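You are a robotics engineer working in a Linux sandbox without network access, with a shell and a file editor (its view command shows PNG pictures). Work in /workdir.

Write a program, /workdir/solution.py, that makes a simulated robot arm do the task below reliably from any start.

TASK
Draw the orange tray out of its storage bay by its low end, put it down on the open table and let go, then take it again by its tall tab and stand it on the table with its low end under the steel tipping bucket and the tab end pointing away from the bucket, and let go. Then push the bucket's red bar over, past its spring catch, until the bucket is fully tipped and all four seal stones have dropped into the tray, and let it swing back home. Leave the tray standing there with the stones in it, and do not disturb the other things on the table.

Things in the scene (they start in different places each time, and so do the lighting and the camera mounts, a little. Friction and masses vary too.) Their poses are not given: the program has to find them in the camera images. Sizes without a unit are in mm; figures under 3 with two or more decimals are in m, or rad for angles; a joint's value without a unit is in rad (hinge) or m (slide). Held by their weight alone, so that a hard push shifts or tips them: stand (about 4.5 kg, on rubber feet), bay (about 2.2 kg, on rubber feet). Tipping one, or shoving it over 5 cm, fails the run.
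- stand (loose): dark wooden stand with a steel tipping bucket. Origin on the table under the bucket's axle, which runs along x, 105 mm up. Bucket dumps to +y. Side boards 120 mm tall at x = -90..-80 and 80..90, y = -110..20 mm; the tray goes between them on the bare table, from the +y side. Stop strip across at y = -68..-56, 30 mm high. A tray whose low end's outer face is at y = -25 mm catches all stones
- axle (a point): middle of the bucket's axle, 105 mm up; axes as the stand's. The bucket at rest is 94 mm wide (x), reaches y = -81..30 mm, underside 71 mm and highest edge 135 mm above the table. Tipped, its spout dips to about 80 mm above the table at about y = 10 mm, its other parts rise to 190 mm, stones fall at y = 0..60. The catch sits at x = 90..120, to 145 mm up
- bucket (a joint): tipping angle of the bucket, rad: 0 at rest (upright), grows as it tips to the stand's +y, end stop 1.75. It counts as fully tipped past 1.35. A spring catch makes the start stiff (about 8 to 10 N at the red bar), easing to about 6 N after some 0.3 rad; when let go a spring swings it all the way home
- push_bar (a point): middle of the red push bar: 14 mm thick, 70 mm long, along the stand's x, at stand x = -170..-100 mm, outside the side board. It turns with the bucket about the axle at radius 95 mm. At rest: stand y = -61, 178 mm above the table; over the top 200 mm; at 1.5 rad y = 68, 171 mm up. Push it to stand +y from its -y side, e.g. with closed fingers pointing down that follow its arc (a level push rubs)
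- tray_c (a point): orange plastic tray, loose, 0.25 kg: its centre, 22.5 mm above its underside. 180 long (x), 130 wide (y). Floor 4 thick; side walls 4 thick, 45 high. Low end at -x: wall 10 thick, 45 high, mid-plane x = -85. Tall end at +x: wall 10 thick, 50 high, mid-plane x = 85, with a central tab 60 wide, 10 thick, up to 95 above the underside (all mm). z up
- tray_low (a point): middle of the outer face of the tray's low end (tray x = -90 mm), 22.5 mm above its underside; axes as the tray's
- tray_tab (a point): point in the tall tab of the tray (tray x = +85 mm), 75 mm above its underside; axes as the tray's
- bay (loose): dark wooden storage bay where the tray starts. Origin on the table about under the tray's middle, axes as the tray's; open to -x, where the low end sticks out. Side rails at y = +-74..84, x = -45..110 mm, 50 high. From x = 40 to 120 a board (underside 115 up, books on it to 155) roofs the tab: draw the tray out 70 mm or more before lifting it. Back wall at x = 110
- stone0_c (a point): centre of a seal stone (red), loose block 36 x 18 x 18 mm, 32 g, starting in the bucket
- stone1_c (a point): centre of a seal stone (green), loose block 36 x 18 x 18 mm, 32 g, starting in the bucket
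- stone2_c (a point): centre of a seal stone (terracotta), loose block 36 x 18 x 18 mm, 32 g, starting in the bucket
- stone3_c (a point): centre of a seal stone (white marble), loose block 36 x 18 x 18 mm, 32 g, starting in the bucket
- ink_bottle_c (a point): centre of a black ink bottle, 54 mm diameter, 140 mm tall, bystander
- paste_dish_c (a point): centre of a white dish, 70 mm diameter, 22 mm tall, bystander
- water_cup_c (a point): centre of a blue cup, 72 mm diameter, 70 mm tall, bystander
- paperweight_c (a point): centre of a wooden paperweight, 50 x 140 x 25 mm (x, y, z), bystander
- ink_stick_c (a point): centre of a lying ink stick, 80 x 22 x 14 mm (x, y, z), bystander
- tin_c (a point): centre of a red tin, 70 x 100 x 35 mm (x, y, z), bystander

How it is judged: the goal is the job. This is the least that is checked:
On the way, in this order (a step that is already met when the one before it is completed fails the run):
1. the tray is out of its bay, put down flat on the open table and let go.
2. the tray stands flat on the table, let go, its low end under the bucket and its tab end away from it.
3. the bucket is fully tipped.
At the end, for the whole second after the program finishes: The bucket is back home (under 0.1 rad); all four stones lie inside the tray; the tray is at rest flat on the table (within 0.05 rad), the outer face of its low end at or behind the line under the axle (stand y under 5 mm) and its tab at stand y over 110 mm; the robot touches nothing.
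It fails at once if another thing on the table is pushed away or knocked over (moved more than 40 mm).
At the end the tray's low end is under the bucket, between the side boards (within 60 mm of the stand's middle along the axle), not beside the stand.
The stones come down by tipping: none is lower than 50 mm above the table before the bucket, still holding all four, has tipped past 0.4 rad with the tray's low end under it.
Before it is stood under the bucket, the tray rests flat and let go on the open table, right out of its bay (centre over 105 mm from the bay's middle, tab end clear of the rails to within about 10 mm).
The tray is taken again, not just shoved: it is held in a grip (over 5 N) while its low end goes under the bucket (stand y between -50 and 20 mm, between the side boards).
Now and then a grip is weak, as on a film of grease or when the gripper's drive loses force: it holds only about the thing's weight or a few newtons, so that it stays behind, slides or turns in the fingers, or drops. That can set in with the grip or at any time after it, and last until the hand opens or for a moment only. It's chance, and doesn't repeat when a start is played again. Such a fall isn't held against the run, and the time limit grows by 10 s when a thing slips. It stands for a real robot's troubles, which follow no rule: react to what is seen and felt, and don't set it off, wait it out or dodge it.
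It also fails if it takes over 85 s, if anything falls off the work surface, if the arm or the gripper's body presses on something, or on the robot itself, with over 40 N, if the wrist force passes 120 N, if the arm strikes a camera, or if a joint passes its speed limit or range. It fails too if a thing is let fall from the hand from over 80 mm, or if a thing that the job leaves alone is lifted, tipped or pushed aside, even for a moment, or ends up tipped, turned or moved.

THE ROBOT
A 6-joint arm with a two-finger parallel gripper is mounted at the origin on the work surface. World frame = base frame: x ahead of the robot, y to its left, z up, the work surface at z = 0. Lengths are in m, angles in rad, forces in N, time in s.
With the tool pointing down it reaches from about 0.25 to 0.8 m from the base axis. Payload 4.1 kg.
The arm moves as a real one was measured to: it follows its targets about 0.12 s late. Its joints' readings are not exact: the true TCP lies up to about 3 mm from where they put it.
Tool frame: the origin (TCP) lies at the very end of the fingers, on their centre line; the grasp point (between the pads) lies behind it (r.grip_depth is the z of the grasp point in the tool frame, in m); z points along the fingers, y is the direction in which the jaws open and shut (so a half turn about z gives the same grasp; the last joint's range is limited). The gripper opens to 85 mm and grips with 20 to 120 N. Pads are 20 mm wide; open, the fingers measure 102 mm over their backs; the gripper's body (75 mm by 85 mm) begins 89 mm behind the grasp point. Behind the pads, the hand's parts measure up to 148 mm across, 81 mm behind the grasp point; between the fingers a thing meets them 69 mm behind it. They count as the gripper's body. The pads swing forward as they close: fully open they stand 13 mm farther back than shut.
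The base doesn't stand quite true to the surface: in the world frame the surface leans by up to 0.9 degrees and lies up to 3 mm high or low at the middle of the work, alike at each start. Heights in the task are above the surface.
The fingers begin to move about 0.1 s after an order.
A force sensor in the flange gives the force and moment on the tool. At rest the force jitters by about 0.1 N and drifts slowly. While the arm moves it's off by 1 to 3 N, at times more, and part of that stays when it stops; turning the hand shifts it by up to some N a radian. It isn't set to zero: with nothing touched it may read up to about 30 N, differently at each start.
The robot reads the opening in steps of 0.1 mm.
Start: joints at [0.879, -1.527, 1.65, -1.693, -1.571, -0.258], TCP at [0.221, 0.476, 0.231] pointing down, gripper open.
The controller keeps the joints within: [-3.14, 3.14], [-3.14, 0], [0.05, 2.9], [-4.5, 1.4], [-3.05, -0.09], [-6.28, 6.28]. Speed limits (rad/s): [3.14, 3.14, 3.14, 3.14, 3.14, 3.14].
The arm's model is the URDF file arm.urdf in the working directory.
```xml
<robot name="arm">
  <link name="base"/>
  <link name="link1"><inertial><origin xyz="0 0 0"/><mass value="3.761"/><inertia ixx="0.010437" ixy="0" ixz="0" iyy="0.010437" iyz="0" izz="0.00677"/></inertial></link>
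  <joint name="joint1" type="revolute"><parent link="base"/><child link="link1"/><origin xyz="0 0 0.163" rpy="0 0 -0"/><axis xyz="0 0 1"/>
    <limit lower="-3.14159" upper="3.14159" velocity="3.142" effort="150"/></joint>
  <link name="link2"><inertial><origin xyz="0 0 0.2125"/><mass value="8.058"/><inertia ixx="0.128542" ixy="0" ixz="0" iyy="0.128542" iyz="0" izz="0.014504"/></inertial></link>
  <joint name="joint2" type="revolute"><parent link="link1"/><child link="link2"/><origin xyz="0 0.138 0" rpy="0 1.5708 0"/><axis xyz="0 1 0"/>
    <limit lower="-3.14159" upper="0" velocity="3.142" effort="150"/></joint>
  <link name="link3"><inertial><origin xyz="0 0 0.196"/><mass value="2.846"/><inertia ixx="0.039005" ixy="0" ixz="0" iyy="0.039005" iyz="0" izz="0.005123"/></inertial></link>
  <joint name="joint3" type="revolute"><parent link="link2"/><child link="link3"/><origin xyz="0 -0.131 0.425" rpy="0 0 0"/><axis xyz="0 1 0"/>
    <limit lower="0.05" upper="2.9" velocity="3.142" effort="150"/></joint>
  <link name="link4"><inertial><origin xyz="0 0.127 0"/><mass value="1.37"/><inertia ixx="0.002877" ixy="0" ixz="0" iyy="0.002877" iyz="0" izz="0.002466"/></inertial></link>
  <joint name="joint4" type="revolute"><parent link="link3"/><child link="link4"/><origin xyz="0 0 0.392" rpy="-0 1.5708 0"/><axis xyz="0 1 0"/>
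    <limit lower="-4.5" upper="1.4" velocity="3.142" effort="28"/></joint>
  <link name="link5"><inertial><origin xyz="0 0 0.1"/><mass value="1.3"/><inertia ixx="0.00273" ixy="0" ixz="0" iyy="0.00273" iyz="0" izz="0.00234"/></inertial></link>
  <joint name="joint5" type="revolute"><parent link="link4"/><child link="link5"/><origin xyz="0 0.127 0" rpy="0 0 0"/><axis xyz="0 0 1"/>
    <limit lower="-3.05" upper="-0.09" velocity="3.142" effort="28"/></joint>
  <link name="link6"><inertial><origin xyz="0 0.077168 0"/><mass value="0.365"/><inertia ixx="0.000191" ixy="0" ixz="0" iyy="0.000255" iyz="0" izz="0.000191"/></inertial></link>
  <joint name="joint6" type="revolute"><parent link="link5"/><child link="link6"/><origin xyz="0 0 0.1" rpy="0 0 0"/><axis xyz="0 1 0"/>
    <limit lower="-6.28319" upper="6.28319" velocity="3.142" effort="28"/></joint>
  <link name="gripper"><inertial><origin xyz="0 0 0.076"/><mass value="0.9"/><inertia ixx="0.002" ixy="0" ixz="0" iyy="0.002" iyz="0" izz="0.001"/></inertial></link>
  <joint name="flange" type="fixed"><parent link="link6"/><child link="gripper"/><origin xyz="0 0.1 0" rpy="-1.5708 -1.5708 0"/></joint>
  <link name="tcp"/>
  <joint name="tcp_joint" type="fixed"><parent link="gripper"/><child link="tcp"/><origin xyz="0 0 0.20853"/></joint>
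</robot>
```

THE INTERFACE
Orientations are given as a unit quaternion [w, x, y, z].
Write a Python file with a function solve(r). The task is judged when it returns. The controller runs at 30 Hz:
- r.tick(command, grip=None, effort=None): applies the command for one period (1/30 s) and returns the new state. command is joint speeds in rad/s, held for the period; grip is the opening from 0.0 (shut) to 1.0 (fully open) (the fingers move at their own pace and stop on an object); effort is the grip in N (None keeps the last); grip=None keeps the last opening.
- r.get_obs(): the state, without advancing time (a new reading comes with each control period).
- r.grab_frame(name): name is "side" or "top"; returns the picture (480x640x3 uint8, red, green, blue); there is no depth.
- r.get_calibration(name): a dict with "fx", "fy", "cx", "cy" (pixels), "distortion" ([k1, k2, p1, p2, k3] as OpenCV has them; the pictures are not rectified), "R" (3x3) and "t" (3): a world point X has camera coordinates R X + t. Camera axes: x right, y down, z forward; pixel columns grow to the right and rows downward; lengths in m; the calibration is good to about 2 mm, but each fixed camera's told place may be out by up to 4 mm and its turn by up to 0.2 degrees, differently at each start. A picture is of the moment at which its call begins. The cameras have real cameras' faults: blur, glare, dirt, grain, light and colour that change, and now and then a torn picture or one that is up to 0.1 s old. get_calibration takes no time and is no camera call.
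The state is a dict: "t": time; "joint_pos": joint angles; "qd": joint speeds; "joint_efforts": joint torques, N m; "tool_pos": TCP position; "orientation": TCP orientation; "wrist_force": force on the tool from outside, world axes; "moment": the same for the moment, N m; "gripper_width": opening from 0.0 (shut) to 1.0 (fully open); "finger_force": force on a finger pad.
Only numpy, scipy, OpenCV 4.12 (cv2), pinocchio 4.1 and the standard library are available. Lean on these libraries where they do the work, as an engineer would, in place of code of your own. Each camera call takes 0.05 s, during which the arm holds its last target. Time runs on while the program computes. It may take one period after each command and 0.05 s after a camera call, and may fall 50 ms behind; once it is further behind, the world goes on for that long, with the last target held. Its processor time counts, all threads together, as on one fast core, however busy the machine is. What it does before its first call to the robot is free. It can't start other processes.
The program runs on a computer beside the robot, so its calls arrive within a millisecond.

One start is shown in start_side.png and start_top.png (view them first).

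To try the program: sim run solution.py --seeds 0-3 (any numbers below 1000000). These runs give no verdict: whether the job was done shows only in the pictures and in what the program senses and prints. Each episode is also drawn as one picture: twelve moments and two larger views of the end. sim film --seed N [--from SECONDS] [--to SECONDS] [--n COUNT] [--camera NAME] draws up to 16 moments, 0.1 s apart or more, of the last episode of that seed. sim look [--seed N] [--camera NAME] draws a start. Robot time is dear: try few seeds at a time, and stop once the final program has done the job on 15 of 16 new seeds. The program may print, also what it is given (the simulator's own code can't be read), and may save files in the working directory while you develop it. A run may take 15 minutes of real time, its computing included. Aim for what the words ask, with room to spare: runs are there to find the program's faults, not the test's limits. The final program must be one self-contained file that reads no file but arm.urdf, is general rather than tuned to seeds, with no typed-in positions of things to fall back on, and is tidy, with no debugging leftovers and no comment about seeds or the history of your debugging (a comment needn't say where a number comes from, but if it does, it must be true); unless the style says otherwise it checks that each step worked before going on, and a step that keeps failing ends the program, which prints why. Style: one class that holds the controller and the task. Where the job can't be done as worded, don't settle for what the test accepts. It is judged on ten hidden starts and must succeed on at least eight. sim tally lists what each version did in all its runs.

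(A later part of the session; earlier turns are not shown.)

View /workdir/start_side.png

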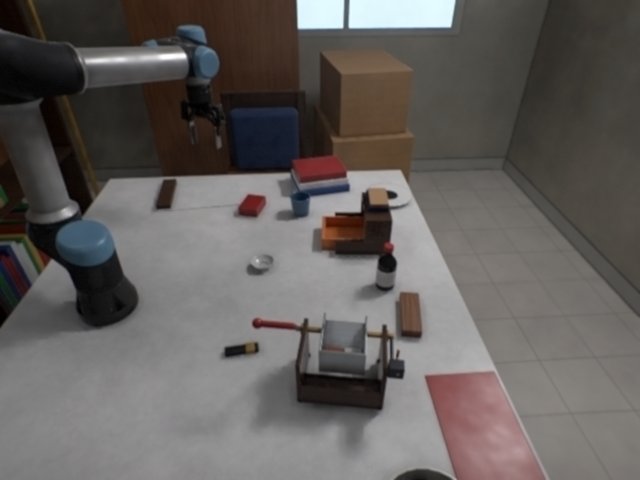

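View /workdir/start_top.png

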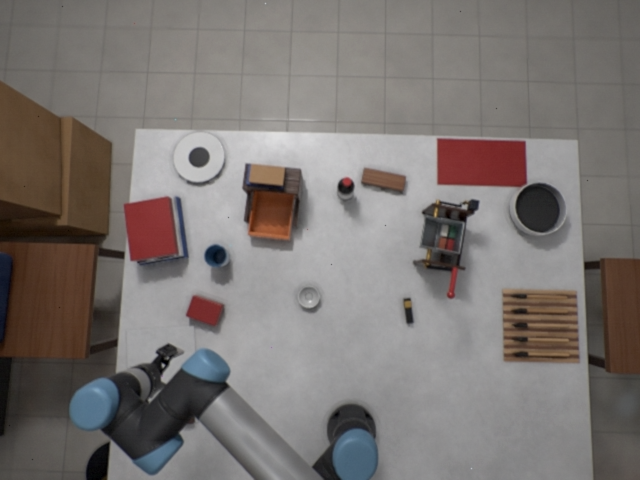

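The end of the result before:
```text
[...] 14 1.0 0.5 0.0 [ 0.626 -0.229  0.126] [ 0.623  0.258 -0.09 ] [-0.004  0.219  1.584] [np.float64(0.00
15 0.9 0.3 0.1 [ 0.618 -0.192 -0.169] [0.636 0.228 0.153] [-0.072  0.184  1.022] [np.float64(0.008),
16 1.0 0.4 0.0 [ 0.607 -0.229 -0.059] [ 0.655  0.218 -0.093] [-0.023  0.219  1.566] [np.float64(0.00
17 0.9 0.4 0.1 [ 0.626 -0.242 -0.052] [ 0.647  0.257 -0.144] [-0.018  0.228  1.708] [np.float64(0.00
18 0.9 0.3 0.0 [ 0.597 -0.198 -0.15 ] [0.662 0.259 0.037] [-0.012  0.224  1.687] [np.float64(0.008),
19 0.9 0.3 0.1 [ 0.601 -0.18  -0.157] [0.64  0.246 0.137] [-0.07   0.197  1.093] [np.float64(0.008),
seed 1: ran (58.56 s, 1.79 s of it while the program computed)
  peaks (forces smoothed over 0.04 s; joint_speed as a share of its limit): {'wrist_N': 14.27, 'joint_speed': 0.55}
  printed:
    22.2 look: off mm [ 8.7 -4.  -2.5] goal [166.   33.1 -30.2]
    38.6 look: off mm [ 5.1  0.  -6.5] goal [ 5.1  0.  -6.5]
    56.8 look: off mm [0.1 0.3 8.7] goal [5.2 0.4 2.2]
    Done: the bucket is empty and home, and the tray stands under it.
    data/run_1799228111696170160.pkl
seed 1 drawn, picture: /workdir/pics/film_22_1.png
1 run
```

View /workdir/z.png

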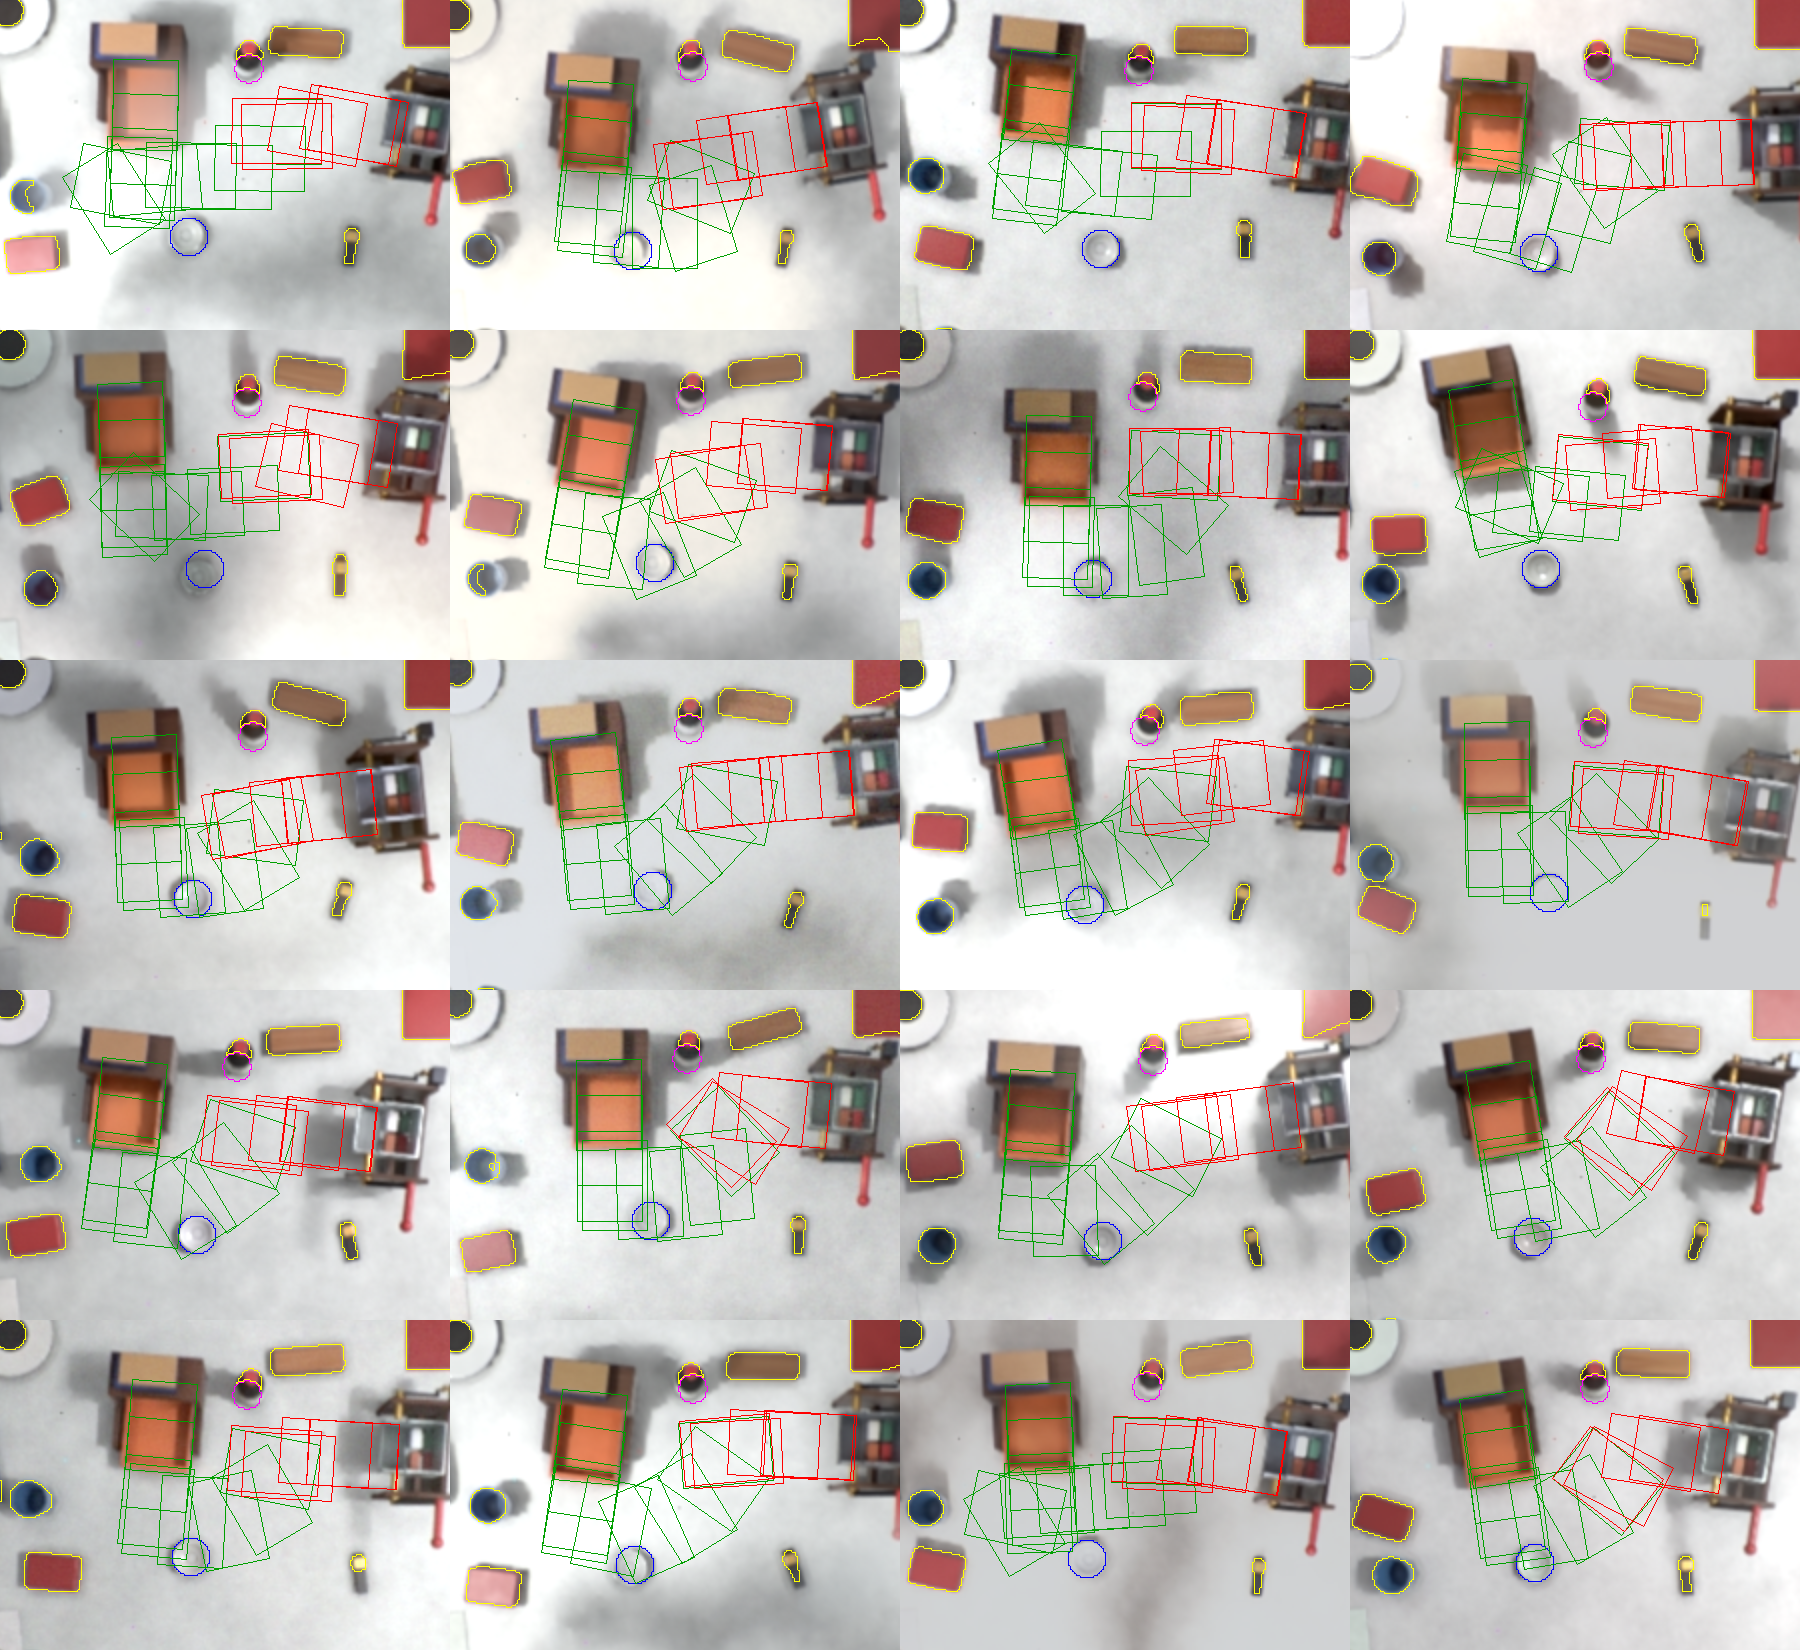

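View /workdir/pics/film_22_1.png

```bash
cd /workdir; cat > lg.py <<'E'
import pickle,sys,numpy as np
from scipy.spatial.transform import Rotation as Ro
np.set_printoptions(precision=2,suppress=True,linewidth=200,floatmode='fixed',sign=' ')
d=pickle.load(open(f'data/r{sys.argv[1]}.pkl','rb'));L=d['log']
print([(e[0],round(e[1],1),round(e[2],1)) for e in d['ev']])
for a in sys.argv[2:]:
  t0,t1,k=map(float,a.split(':'));print()
  for o in [o for o in L if t0<=o['t']<=t1][::int(k)]:
    R=Ro.from_quat(o['orientation'],scalar_first=True).as_matrix()
    print('%.2f'%o['t'],np.rint(o['tool_pos']*1000).astype(int),o['wrist_force']-L[0]['wrist_force'],o['moment']-L[0]['moment'],R.T@(o['moment']-L[0]['moment']),'%.1f %.1f'%(o['gripper_width']*85,o['finger_force']))
E
python lg.py 1 4:19.5:6 26:35:7 42:54:7
```

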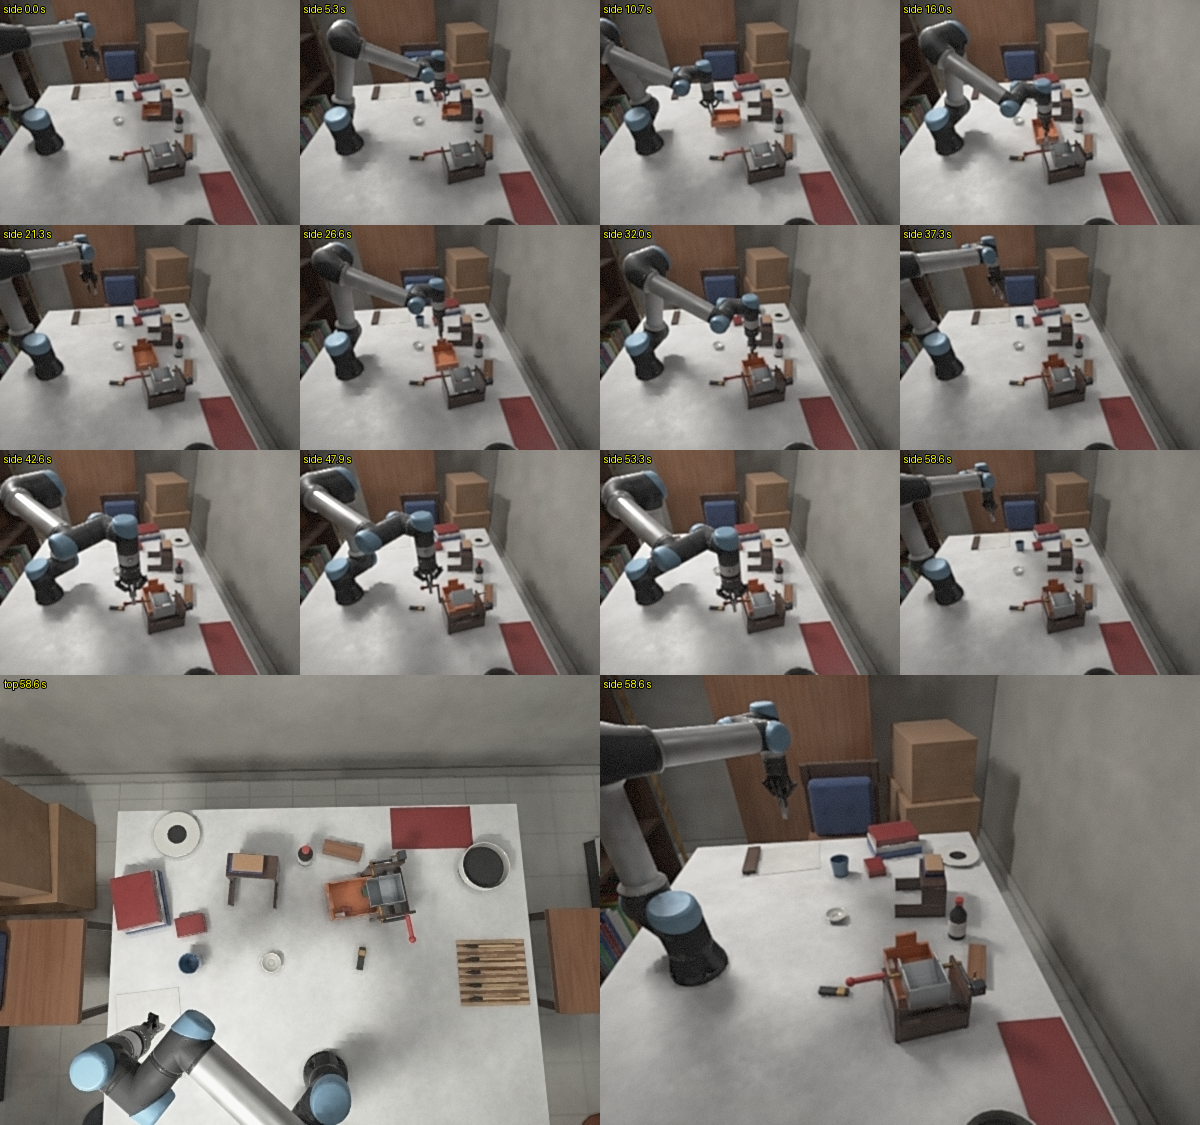

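```text
[('survey', 0.0, 0.0), ('take', 0.0, 7.2), ('carry', 7.2, 8.2), ('carry', 8.2, 15.0), ('creep', 15.0, 16.5), ('creep', 16.5, 17.2), ('put_down', 15.0, 18.5), ('find_tray', 18.5, 22.2), ('take', 22.2, 28.2), ('carry', 28.2, 29.2), ('carry', 29.2, 32.4), ('creep', 32.4, 32.6), ('creep', 32.6, 33.7), ('put_down', 32.4, 35.0), ('find_tray', 35.0, 38.6), ('creep', 44.2, 45.5), ('find_tray', 53.1, 56.8), ('tip', 38.6, 56.8)]

4.03 [ 540  249  207] [-0.45  2.50 -0.06] [-0.01  0.01  0.04] [ 0.01 -0.01 -0.04] 42.5 0.0
4.22 [ 540  249  150] [ 2.54  1.23 -0.62] [-0.01 -0.00  0.02] [-0.00 -0.01 -0.02] 42.5 0.0
4.42 [ 539  249   96] [ 1.67  0.30  0.43] [ 0.00 -0.01  0.02] [-0.01  0.00 -0.02] 42.5 0.0
4.62 [ 539  249   74] [ 2.30  1.69  0.14] [-0.00 -0.01  0.04] [-0.01 -0.00 -0.04] 42.5 0.0
4.83 [ 539  249   72] [ 1.75  2.44  0.37] [ 0.00  0.00  0.03] [ 0.00  0.00 -0.03] 42.5 0.0
5.03 [ 539  249   72] [ 1.67  1.95  0.76] [ 0.01 -0.00  0.03] [-0.00  0.01 -0.03] 42.5 0.0
5.22 [ 539  249   66] [ 2.10  3.02  0.74] [ 0.01  0.00  0.02] [ 0.00  0.01 -0.02] 42.5 0.0
5.42 [ 539  249   57] [ 1.57  1.53 -0.24] [ 0.00 -0.01  0.02] [-0.01  0.00 -0.02] 42.5 0.0
5.62 [ 539  249   47] [ 0.80  2.38  0.38] [-0.01  0.01  0.05] [ 0.01 -0.01 -0.05] 42.5 0.0
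5.83 [ 539  249   37] [ 1.51  1.86  0.08] [-0.02 -0.00  0.04] [-0.00 -0.02 -0.04] 42.5 0.0
6.03 [ 539  249   27] [ 1.91  1.72  0.10] [-0.01 -0.01  0.03] [-0.01 -0.01 -0.03] 42.5 0.0
6.22 [ 539  249   19] [ 1.25  2.78  0.25] [ 0.00  0.00  0.04] [ 0.00  0.00 -0.04] 42.5 0.0
6.42 [ 539  249   17] [ 1.28  2.47  0.31] [-0.00  0.02  0.04] [ 0.02 -0.01 -0.04] 42.5 0.0
6.62 [ 539  249   17] [ 1.31  2.59  0.21] [ 0.01 -0.00  0.04] [-0.00  0.01 -0.04] 38.9 0.0
6.83 [ 540  249   17] [-2.64  2.44 13.59] [-0.12  1.38  0.07] [ 1.37 -0.21 -0.07] 9.3 9.5
7.03 [ 540  249   17] [ 0.88  2.58  3.91] [-0.04  0.20  0.03] [ 0.19 -0.05 -0.03] 6.9 51.6
7.22 [ 540  249   17] [ 1.23  2.41  3.89] [-0.03  0.20  0.05] [ 0.20 -0.05 -0.05] 6.9 51.6
7.42 [ 539  249   17] [ 1.58  2.39 -1.72] [ 0.00 -0.07  0.04] [-0.07  0.01 -0.04] 6.9 51.0
7.62 [ 539  249   20] [ 1.49  2.26 -3.57] [-0.02  0.28  0.01] [ 0.28 -0.03 -0.01] 6.9 50.7
7.83 [ 539  249   23] [ 1.67  2.53 -2.23] [ 0.02  0.27  0.02] [ 0.27  0.01 -0.02] 6.9 50.7
8.03 [ 539  249   25] [ 2.02  1.83 -3.01] [ 0.02  0.28  0.03] [ 0.28  0.00 -0.03] 6.9 50.7
8.22 [ 539  249   25] [ 1.96  1.48 -2.65] [ 0.02  0.28  0.01] [ 0.29 -0.00 -0.01] 6.9 50.7
8.43 [ 537  249   25] [ 2.40  1.72 -3.14] [ 0.01  0.17  0.03] [ 0.17  0.00 -0.03] 6.9 50.7
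8.62 [ 521  252   25] [ 2.62  2.97 -2.91] [ 0.03  0.21  0.03] [ 0.21  0.02 -0.03] 6.9 50.7
8.82 [ 496  256   25] [ 2.00  0.42 -3.08] [ 0.02  0.27 -0.00] [ 0.28 -0.00  0.00] 6.9 50.7
9.03 [ 471  259   25] [ 1.53  0.51 -4.59] [ 0.04  0.32  0.00] [ 0.32  0.01 -0.00] 6.9 50.7
9.22 [ 449  261   37] [ 3.20  2.16 -2.95] [ 0.03  0.29  0.02] [ 0.29 -0.00 -0.02] 6.9 50.7
9.43 [ 427  264   50] [ 1.90  1.92 -2.67] [ 0.01  0.24  0.01] [ 0.24 -0.01 -0.01] 6.9 50.8
9.62 [ 402  266   53] [ 1.81  0.87 -1.90] [ 0.04  0.26  0.00] [ 0.26  0.02 -0.00] 6.9 50.8
9.82 [ 379  260   53] [ 2.64  2.61 -2.30] [ 0.08  0.30  0.02] [ 0.31  0.05 -0.02] 6.9 50.7
10.03 [ 364  240   53] [ 1.66  2.10 -2.81] [ 0.08  0.35  0.02] [ 0.35  0.04 -0.02] 6.9 50.7
10.22 [ 358  215   53] [ 1.77  1.73 -2.68] [ 0.02  0.30  0.03] [ 0.31 -0.01 -0.03] 6.9 50.7
10.43 [ 355  190   53] [ 1.65  2.17 -2.30] [ 0.02  0.28  0.02] [ 0.28 -0.00 -0.02] 6.9 50.7
10.62 [ 353  166   53] [ 3.51  1.83 -4.69] [ 0.02  0.27  0.01] [ 0.27  0.02 -0.01] 6.9 50.7
10.82 [ 351  141   53] [ 1.25  4.37 -2.49] [ 0.02  0.28  0.02] [ 0.28  0.02 -0.02] 6.9 50.7
11.03 [ 348  115   53] [ 1.00  2.25 -2.82] [-0.01  0.27  0.02] [ 0.27 -0.01 -0.02] 6.9 50.7
11.22 [ 345   90   53] [ 1.59  2.95 -2.93] [-0.06  0.28  0.01] [ 0.28 -0.06 -0.01] 6.9 50.7
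11.43 [ 344   67   53] [ 2.04  2.49 -4.30] [-0.04  0.31  0.02] [ 0.32 -0.02 -0.02] 6.9 50.7
11.62 [ 348   48   53] [ 1.60  2.24 -3.28] [-0.09  0.32  0.03] [ 0.33 -0.05 -0.03] 6.9 50.7
11.82 [ 356   34   53] [ 2.41  4.18 -2.46] [-0.07  0.27  0.05] [ 0.28 -0.00 -0.05] 6.9 50.7
12.03 [ 367   24   53] [ 3.66  3.72 -2.79] [-0.07  0.25  0.02] [ 0.26  0.01 -0.02] 6.9 50.7
12.22 [ 379   14   53] [ 1.52  6.25 -1.34] [-0.10  0.25  0.05] [ 0.27  0.02 -0.05] 6.9 50.7
12.43 [ 391    6   53] [ 2.06  5.25 -1.61] [-0.13  0.22  0.05] [ 0.25  0.00 -0.05] 6.9 50.7
12.62 [404  -3  53] [ 2.33  6.46 -2.72] [-0.15  0.18  0.03] [ 0.24 -0.01 -0.03] 6.9 50.7
12.82 [417 -11  53] [ 2.36  6.83 -2.33] [-0.17  0.17  0.04] [ 0.24 -0.01 -0.04] 6.9 50.7
13.03 [431 -19  53] [ 0.94  7.90 -2.20] [-0.19  0.16  0.04] [ 0.25 -0.00 -0.04] 6.9 50.7
13.22 [444 -27  53] [ 3.09  8.01 -2.64] [-0.22  0.13  0.03] [ 0.25 -0.02 -0.03] 6.9 50.7
13.43 [457 -34  53] [ 1.74  8.03 -3.71] [-0.22  0.12  0.04] [ 0.25  0.00 -0.04] 6.9 50.7
13.62 [472 -40  53] [ 1.37  8.71 -3.16] [-0.24  0.05  0.04] [ 0.24 -0.04 -0.04] 6.9 50.7
13.82 [488 -44  53] [ 1.69  9.44 -4.62] [-0.25  0.05  0.01] [ 0.25 -0.03 -0.01] 6.9 50.7
14.03 [504 -47  53] [-0.35  9.30 -3.68] [-0.25  0.01  0.04] [ 0.24 -0.04 -0.04] 6.9 50.7
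14.22 [519 -49  53] [-0.81 10.02 -1.03] [-0.22 -0.00  0.01] [ 0.22 -0.02 -0.01] 6.9 50.7
14.43 [534 -50  53] [-0.30 10.55 -3.53] [-0.25 -0.06  0.03] [ 0.25 -0.05 -0.03] 6.9 50.7
14.62 [545 -50  53] [-0.79 11.38 -2.82] [-0.21 -0.11  0.03] [ 0.22 -0.09 -0.03] 6.9 50.7
14.82 [548 -50  53] [-1.30 10.43 -2.70] [-0.22 -0.07  0.02] [ 0.23 -0.04 -0.02] 6.9 50.7
15.03 [548 -50  53] [-1.51 10.46 -2.68] [-0.22 -0.05  0.03] [ 0.22 -0.02 -0.03] 6.9 50.7
15.22 [548 -50  50] [-1.38 10.68 -3.39] [-0.24 -0.08  0.03] [ 0.24 -0.05 -0.03] 6.9 50.7
15.43 [548 -50  46] [-0.85 10.21 -2.08] [-0.23 -0.05  0.03] [ 0.23 -0.02 -0.03] 6.9 50.7
15.62 [548 -50  42] [-1.82 10.47 -3.24] [-0.23 -0.05  0.01] [ 0.23 -0.02 -0.01] 6.9 50.7
15.82 [548 -50  38] [-1.56 11.24 -3.34] [-0.20 -0.05  0.03] [ 0.21 -0.03 -0.03] 6.9 50.7
16.02 [548 -50  34] [-2.02 10.61 -2.21] [-0.23 -0.04  0.04] [ 0.23 -0.01 -0.04] 6.9 50.7
16.23 [548 -50  30] [-1.83 10.82 -2.40] [-0.21 -0.05  0.04] [ 0.21 -0.02 -0.04] 6.9 50.7
16.43 [548 -50  26] [-0.94 10.04 -2.49] [-0.23 -0.05  0.04] [ 0.24 -0.02 -0.04] 6.9 50.7
16.62 [548 -50  23] [-1.39 11.01 -2.40] [-0.21 -0.05  0.03] [ 0.22 -0.02 -0.03] 6.9 50.7
16.82 [548 -50  21] [-1.76 10.65 -2.66] [-0.23 -0.06  0.03] [ 0.24 -0.03 -0.03] 6.9 50.7
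17.02 [548 -50  20] [-1.66 11.29  2.83] [ 0.02  0.23 -0.00] [-0.05  0.22  0.00] 6.9 51.4
17.23 [548 -50  21] [-1.74 11.22  1.00] [-0.07  0.14  0.02] [ 0.05  0.15 -0.02] 6.9 51.2
17.43 [548 -50  21] [-1.37 10.88  0.03] [ 0.06 -0.06  0.03] [-0.05 -0.07 -0.03] 25.3 0.0
17.62 [548 -50  21] [-1.54 11.00  0.25] [ 0.08 -0.06  0.04] [-0.07 -0.07 -0.04] 42.5 0.0
17.82 [548 -50  21] [-1.28 11.22 -0.04] [ 0.06 -0.03  0.03] [-0.06 -0.03 -0.03] 42.5 0.0
18.02 [548 -50  28] [-1.07 11.19 -1.06] [ 0.05 -0.07  0.02] [-0.05 -0.07 -0.02] 42.5 0.0
18.23 [548 -50  48] [-1.88 10.24  0.47] [ 0.07 -0.07  0.04] [-0.06 -0.08 -0.04] 42.5 0.0
18.43 [548 -50  66] [-1.51 10.95  0.29] [ 0.05 -0.06  0.02] [-0.04 -0.07 -0.02] 42.5 0.0
18.62 [548 -50  71] [-1.29 10.34 -1.13] [ 0.08 -0.07  0.01] [-0.07 -0.08 -0.01] 42.5 0.0
18.82 [548 -50  90] [-0.83 10.54 -0.89] [ 0.09 -0.04  0.04] [-0.08 -0.05 -0.04] 42.5 0.0
19.02 [548 -50 142] [-1.62 11.18 -0.38] [ 0.07 -0.07  0.02] [-0.06 -0.08 -0.02] 42.5 0.0
19.23 [548 -50 201] [-0.21 10.11  0.78] [ 0.07 -0.06  0.02] [-0.06 -0.06 -0.02] 42.5 0.0
19.43 [548 -50 242] [-0.47 10.53  1.35] [ 0.06 -0.04  0.04] [-0.06 -0.05 -0.04] 42.5 0.0

26.02 [ 530  128  112] [-0.79 10.94  0.51] [ 0.08 -0.06  0.01] [-0.07 -0.07 -0.01] 42.5 0.0
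26.25 [ 530  128  106] [-0.14 10.46 -0.04] [ 0.06 -0.04  0.03] [-0.06 -0.04 -0.03] 42.5 0.0
26.48 [ 530  128   95] [-1.22 11.11 -0.47] [ 0.07 -0.07  0.03] [-0.06 -0.07 -0.03] 42.5 0.0
26.72 [ 530  128   83] [-1.85 10.86  0.42] [ 0.08 -0.06  0.03] [-0.07 -0.07 -0.03] 42.5 0.0
26.95 [ 530  128   72] [-1.43 11.31  0.49] [ 0.06 -0.05  0.02] [-0.05 -0.06 -0.02] 42.5 0.0
27.18 [ 530  128   61] [-1.70 10.52 -0.02] [ 0.06 -0.05  0.04] [-0.05 -0.06 -0.04] 42.5 0.0
27.42 [ 530  128   57] [-1.14 11.02 -0.07] [ 0.10 -0.04 -0.00] [-0.09 -0.05  0.00] 42.5 0.0
27.65 [ 530  128   57] [-1.32 10.90 -0.37] [ 0.06 -0.04  0.04] [-0.05 -0.05 -0.04] 38.9 0.0
27.88 [ 530  128   57] [-1.44 11.94  3.29] [ 0.04  0.25 -0.06] [-0.07  0.25  0.06] 7.7 52.5
28.12 [ 530  128   57] [-1.25 11.83  3.75] [ 0.01  0.08 -0.07] [-0.02  0.08  0.07] 7.7 52.5
28.35 [ 530  128   57] [-0.44 11.75  1.95] [-0.00 -0.11 -0.04] [ 0.02 -0.10  0.04] 7.7 52.3
28.58 [ 530  128   59] [-0.75 10.31 -2.81] [ 0.17 -0.07  0.02] [-0.16 -0.09 -0.02] 7.7 51.8
28.82 [ 530  128   65] [-0.70 10.73 -3.25] [ 0.28 -0.01  0.02] [-0.28 -0.04 -0.02] 7.7 51.8
29.05 [ 530  128   67] [-0.52 11.23 -3.69] [ 0.27 -0.03  0.00] [-0.26 -0.06 -0.00] 7.7 51.8
29.28 [ 530  128   67] [-0.49 11.53 -3.73] [ 0.32 -0.04  0.02] [-0.31 -0.07 -0.02] 7.7 51.8
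29.52 [ 530  126   67] [-0.90 11.74 -3.29] [ 0.33  0.01  0.00] [-0.33 -0.03 -0.00] 7.7 51.8
29.75 [ 531  113   67] [-1.46 11.07 -2.72] [ 0.29 -0.01  0.03] [-0.28 -0.05 -0.03] 7.7 51.8
29.98 [ 534   97   67] [-1.02 11.26 -3.25] [ 0.27  0.01  0.01] [-0.27 -0.03 -0.01] 7.7 51.8
30.22 [ 541   83   67] [-1.29 11.91 -3.54] [ 0.25 -0.00 -0.01] [-0.25 -0.04  0.01] 7.7 51.8
30.45 [ 552   71   67] [-0.59 11.43 -3.04] [ 0.28 -0.01  0.02] [-0.28 -0.05 -0.02] 7.7 51.8
30.68 [ 563   59   67] [-1.27 11.70 -2.69] [ 0.29 -0.02  0.02] [-0.29 -0.07 -0.02] 7.7 51.8
30.92 [ 571   46   67] [-0.29 10.44 -3.62] [ 0.28 -0.03  0.02] [-0.27 -0.07 -0.02] 7.7 51.8
31.15 [ 575   30   67] [-1.80 11.63 -3.46] [ 0.28 -0.01  0.01] [-0.27 -0.05 -0.01] 7.7 51.8
31.38 [ 578   14   67] [-1.64 11.15 -2.12] [ 0.27  0.01  0.03] [-0.27 -0.03 -0.03] 7.7 51.8
31.62 [580  -2  67] [-1.43 11.64 -3.28] [ 0.28  0.01  0.01] [-0.28 -0.03 -0.01] 7.7 51.8
31.85 [583 -18  67] [-2.10 11.16 -1.99] [ 0.27  0.01  0.03] [-0.27 -0.03 -0.03] 7.7 51.8
32.08 [585 -29  67] [-1.64 10.53 -3.77] [ 0.21 -0.01  0.01] [-0.20 -0.04 -0.01] 7.7 51.8
32.32 [585 -31  67] [-1.93 10.62 -2.78] [ 0.27 -0.01  0.02] [-0.27 -0.05 -0.02] 7.7 51.8
32.55 [585 -31  65] [-2.04 10.70 -2.77] [ 0.27  0.00  0.03] [-0.27 -0.04 -0.03] 7.7 51.8
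32.78 [585 -31  62] [-1.94 10.92 -2.25] [ 0.29  0.01  0.01] [-0.29 -0.04 -0.01] 7.7 51.8
33.02 [585 -31  61] [-1.91 10.67 -1.47] [ 0.24 -0.01  0.03] [-0.23 -0.05 -0.03] 7.7 51.9
33.25 [585 -31  60] [-1.80 11.01 -0.04] [ 0.13 -0.02  0.03] [-0.13 -0.04 -0.03] 7.7 52.0
33.48 [585 -31  58] [-3.71 11.63  5.63] [ 0.08  0.45 -0.02] [-0.15  0.43  0.02] 7.7 52.5
33.72 [585 -31  58] [-1.50 11.05  0.71] [-0.10 -0.08  0.02] [ 0.11 -0.07 -0.02] 7.7 52.1
33.95 [585 -31  58] [-1.88 10.57  0.40] [ 0.08 -0.06  0.03] [-0.07 -0.07 -0.03] 26.0 0.0
34.18 [585 -31  58] [-1.56 10.68  0.33] [ 0.06 -0.04  0.03] [-0.05 -0.05 -0.03] 42.5 0.0
34.42 [585 -31  59] [-2.14 10.96 -0.74] [ 0.08 -0.04  0.02] [-0.07 -0.06 -0.02] 42.5 0.0
34.65 [585 -31  75] [-1.34 10.42  0.03] [ 0.08 -0.06  0.02] [-0.07 -0.07 -0.02] 42.5 0.0
34.88 [585 -31  99] [-1.29  9.63 -0.95] [ 0.07 -0.07  0.03] [-0.06 -0.08 -0.03] 42.5 0.0

42.02 [ 487 -294  246] [-9.22  8.13  0.74] [ 0.10  0.03 -0.05] [-0.01 -0.10  0.05] 0.0 0.0
42.26 [ 487 -294  225] [-8.34  7.75  1.30] [ 0.09  0.02 -0.05] [-0.01 -0.09  0.05] 0.0 0.0
42.49 [ 487 -294  207] [-8.84  6.80 -0.43] [ 0.11  0.04 -0.04] [-0.02 -0.11  0.04] 0.0 0.0
42.73 [ 487 -294  205] [-9.23  7.41  0.36] [ 0.09  0.05 -0.06] [-0.03 -0.10  0.06] 0.0 0.0
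42.96 [ 487 -294  204] [-9.17  7.05  0.35] [ 0.10  0.02 -0.05] [-0.01 -0.10  0.05] 0.0 0.0
43.19 [ 487 -294  196] [-9.17  7.99  0.40] [ 0.11  0.03 -0.06] [-0.02 -0.11  0.06] 0.0 0.0
43.42 [ 487 -294  183] [-9.04  6.87  0.80] [ 0.10  0.04 -0.05] [-0.03 -0.10  0.05] 0.0 0.0
43.66 [ 487 -294  169] [-8.70  6.26  0.57] [ 0.10  0.04 -0.05] [-0.02 -0.10  0.05] 0.0 0.0
43.89 [ 487 -294  161] [-8.70  6.22  0.97] [ 0.09  0.02 -0.03] [-0.01 -0.09  0.03] 0.0 0.0
44.12 [ 487 -294  160] [-9.12  6.84  1.06] [ 0.08  0.04 -0.04] [-0.03 -0.08  0.04] 0.0 0.0
44.36 [ 487 -293  160] [-9.12  6.69  0.89] [ 0.07  0.02 -0.04] [-0.01 -0.07  0.04] 0.0 0.0
44.59 [ 486 -291  160] [-8.68  6.48 -0.04] [ 0.11  0.02 -0.06] [-0.01 -0.12  0.06] 0.0 0.0
44.83 [ 486 -288  160] [-8.72  6.48 -0.37] [ 0.11  0.01 -0.04] [ 0.00 -0.11  0.04] 0.0 0.0
45.06 [ 485 -285  160] [-8.96  6.44 -0.07] [ 0.10  0.04 -0.04] [-0.03 -0.11  0.04] 0.0 0.0
45.29 [ 485 -283  160] [-7.89  2.24 -0.07] [-1.33 -0.23 -0.04] [ 0.03  1.35  0.04] 0.0 2.5
45.52 [ 485 -283  160] [-8.09  4.99 -0.33] [-0.49 -0.07 -0.04] [ 0.00  0.49  0.04] 0.0 1.0
45.76 [ 485 -282  161] [-7.11  1.91 -3.17] [-1.13 -0.45 -0.04] [ 0.27  1.18  0.04] -0.0 2.1
45.99 [ 484 -277  165] [-6.46 -1.12 -3.60] [-2.02 -0.74 -0.06] [ 0.43  2.11  0.06] -0.0 3.8
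46.23 [ 483 -270  170] [-6.35 -2.70 -1.43] [-2.68 -0.72 -0.05] [ 0.31  2.76  0.05] -0.0 4.9
46.46 [ 482 -262  175] [-9.03 -0.91  4.52] [-2.32 -0.01 -0.01] [-0.34  2.30  0.01] 0.0 4.3
46.69 [ 481 -253  178] [-9.48 -2.86  8.64] [-2.69  0.35 -0.00] [-0.75  2.61 -0.00] 0.0 4.8
46.92 [ 479 -245  181] [-10.35  -1.64  10.34] [-2.50  0.30 -0.02] [-0.68  2.43  0.01] 0.0 4.5
47.16 [ 478 -235  182] [-9.10 -0.64  8.10] [-2.08  0.05 -0.03] [-0.36  2.04  0.03] 0.0 3.8
47.39 [ 477 -226  183] [-8.88 -0.79  7.52] [-1.76 -0.06 -0.03] [-0.21  1.75  0.02] -0.0 3.3
47.62 [ 475 -217  182] [-8.58  0.71  6.86] [-1.53 -0.06 -0.03] [-0.17  1.52  0.03] -0.0 2.9
47.86 [ 474 -207  181] [-8.32  2.09  6.09] [-1.34 -0.07 -0.04] [-0.13  1.33  0.03] -0.0 2.6
48.09 [ 472 -198  179] [-7.08  1.01  4.36] [-1.25 -0.20 -0.04] [ 0.01  1.27  0.04] -0.0 2.5
48.33 [ 471 -190  176] [-8.20  2.08  5.08] [-1.18 -0.10 -0.04] [-0.08  1.18  0.03] -0.0 2.3
48.56 [ 470 -181  172] [-8.22  2.01  5.03] [-1.10 -0.04 -0.03] [-0.13  1.09  0.03] -0.0 2.2
48.79 [ 468 -173  168] [-8.03  2.24  4.73] [-1.06 -0.02 -0.04] [-0.14  1.05  0.03] -0.0 2.1
49.02 [ 467 -166  162] [-7.97  1.78  5.25] [-1.05 -0.01 -0.01] [-0.15  1.04  0.01] -0.0 2.0
49.26 [ 466 -159  156] [-8.25  2.92  4.62] [-1.01 -0.01 -0.03] [-0.14  1.00  0.03] -0.0 2.0
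49.49 [ 465 -153  150] [-8.77  3.16  4.24] [-0.99 -0.03 -0.05] [-0.12  0.98  0.05] -0.0 2.0
49.73 [ 465 -151  148] [-8.58  2.74  4.83] [-0.95 -0.06 -0.05] [-0.09  0.95  0.05] -0.0 1.9
49.96 [ 465 -151  148] [-8.82  2.83  5.19] [-0.94 -0.04 -0.04] [-0.10  0.94  0.04] -0.0 1.8
50.19 [ 465 -151  148] [-8.72  2.60  5.31] [-0.95 -0.05 -0.03] [-0.09  0.94  0.03] -0.0 1.8
50.42 [ 465 -151  148] [-8.76  2.55  5.30] [-0.94 -0.03 -0.04] [-0.11  0.93  0.04] -0.0 1.8
50.66 [ 465 -151  148] [-8.65  2.74  5.43] [-0.94 -0.05 -0.03] [-0.10  0.94  0.03] -0.0 1.8
50.89 [ 465 -152  149] [-7.25  2.76  3.35] [-1.21 -0.28 -0.04] [ 0.09  1.24  0.04] -0.0 2.5
51.12 [ 467 -163  159] [-2.78 -2.78 -7.74] [-2.85 -1.72 -0.08] [ 1.27  3.08  0.08] -0.0 5.5
51.36 [ 469 -177  169] [-2.51 -0.99 -8.41] [-2.32 -1.58 -0.08] [ 1.21  2.53  0.08] -0.0 4.4
51.59 [ 471 -194  177] [-7.85  1.85 -6.08] [-1.65 -0.37 -0.05] [ 0.12  1.69  0.05] 0.0 3.0
51.83 [ 474 -212  181] [-8.42  2.64 -3.63] [-1.24 -0.12 -0.04] [-0.07  1.25  0.04] 0.0 2.3
52.06 [ 477 -230  181] [-9.54  3.59 -3.67] [-0.99 -0.08 -0.05] [-0.07  0.99  0.05] 0.0 1.8
52.29 [ 480 -248  178] [-9.49  5.92 -0.78] [-0.38  0.05 -0.03] [-0.11  0.36  0.03] 0.0 0.8
52.52 [ 482 -265  172] [-8.10  4.46 -1.23] [-0.65 -0.11 -0.05] [ 0.01  0.66  0.05] 0.0 1.2
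52.76 [ 485 -281  162] [-9.07  8.20 -0.72] [ 0.18  0.01 -0.04] [ 0.02 -0.18  0.04] 0.0 0.0
52.99 [ 487 -295  160] [-8.89  7.73  0.41] [ 0.06  0.03 -0.05] [-0.02 -0.06  0.05] 0.0 0.0
53.23 [ 487 -298  161] [-8.41  7.40 -0.20] [ 0.09  0.02 -0.04] [-0.01 -0.09  0.04] 0.0 0.0
53.46 [ 487 -298  188] [-9.80  8.08  0.13] [ 0.09  0.04 -0.04] [-0.02 -0.10  0.04] 0.0 0.0
53.69 [ 488 -298  236] [-7.66  7.91  1.11] [ 0.11  0.03 -0.05] [-0.01 -0.11  0.05] 0.0 0.0
53.92 [ 487 -297  250] [-8.77  5.84  0.44] [-0.02 -0.01 -0.04] [ 0.00  0.02  0.04] 0.0 0.0
```

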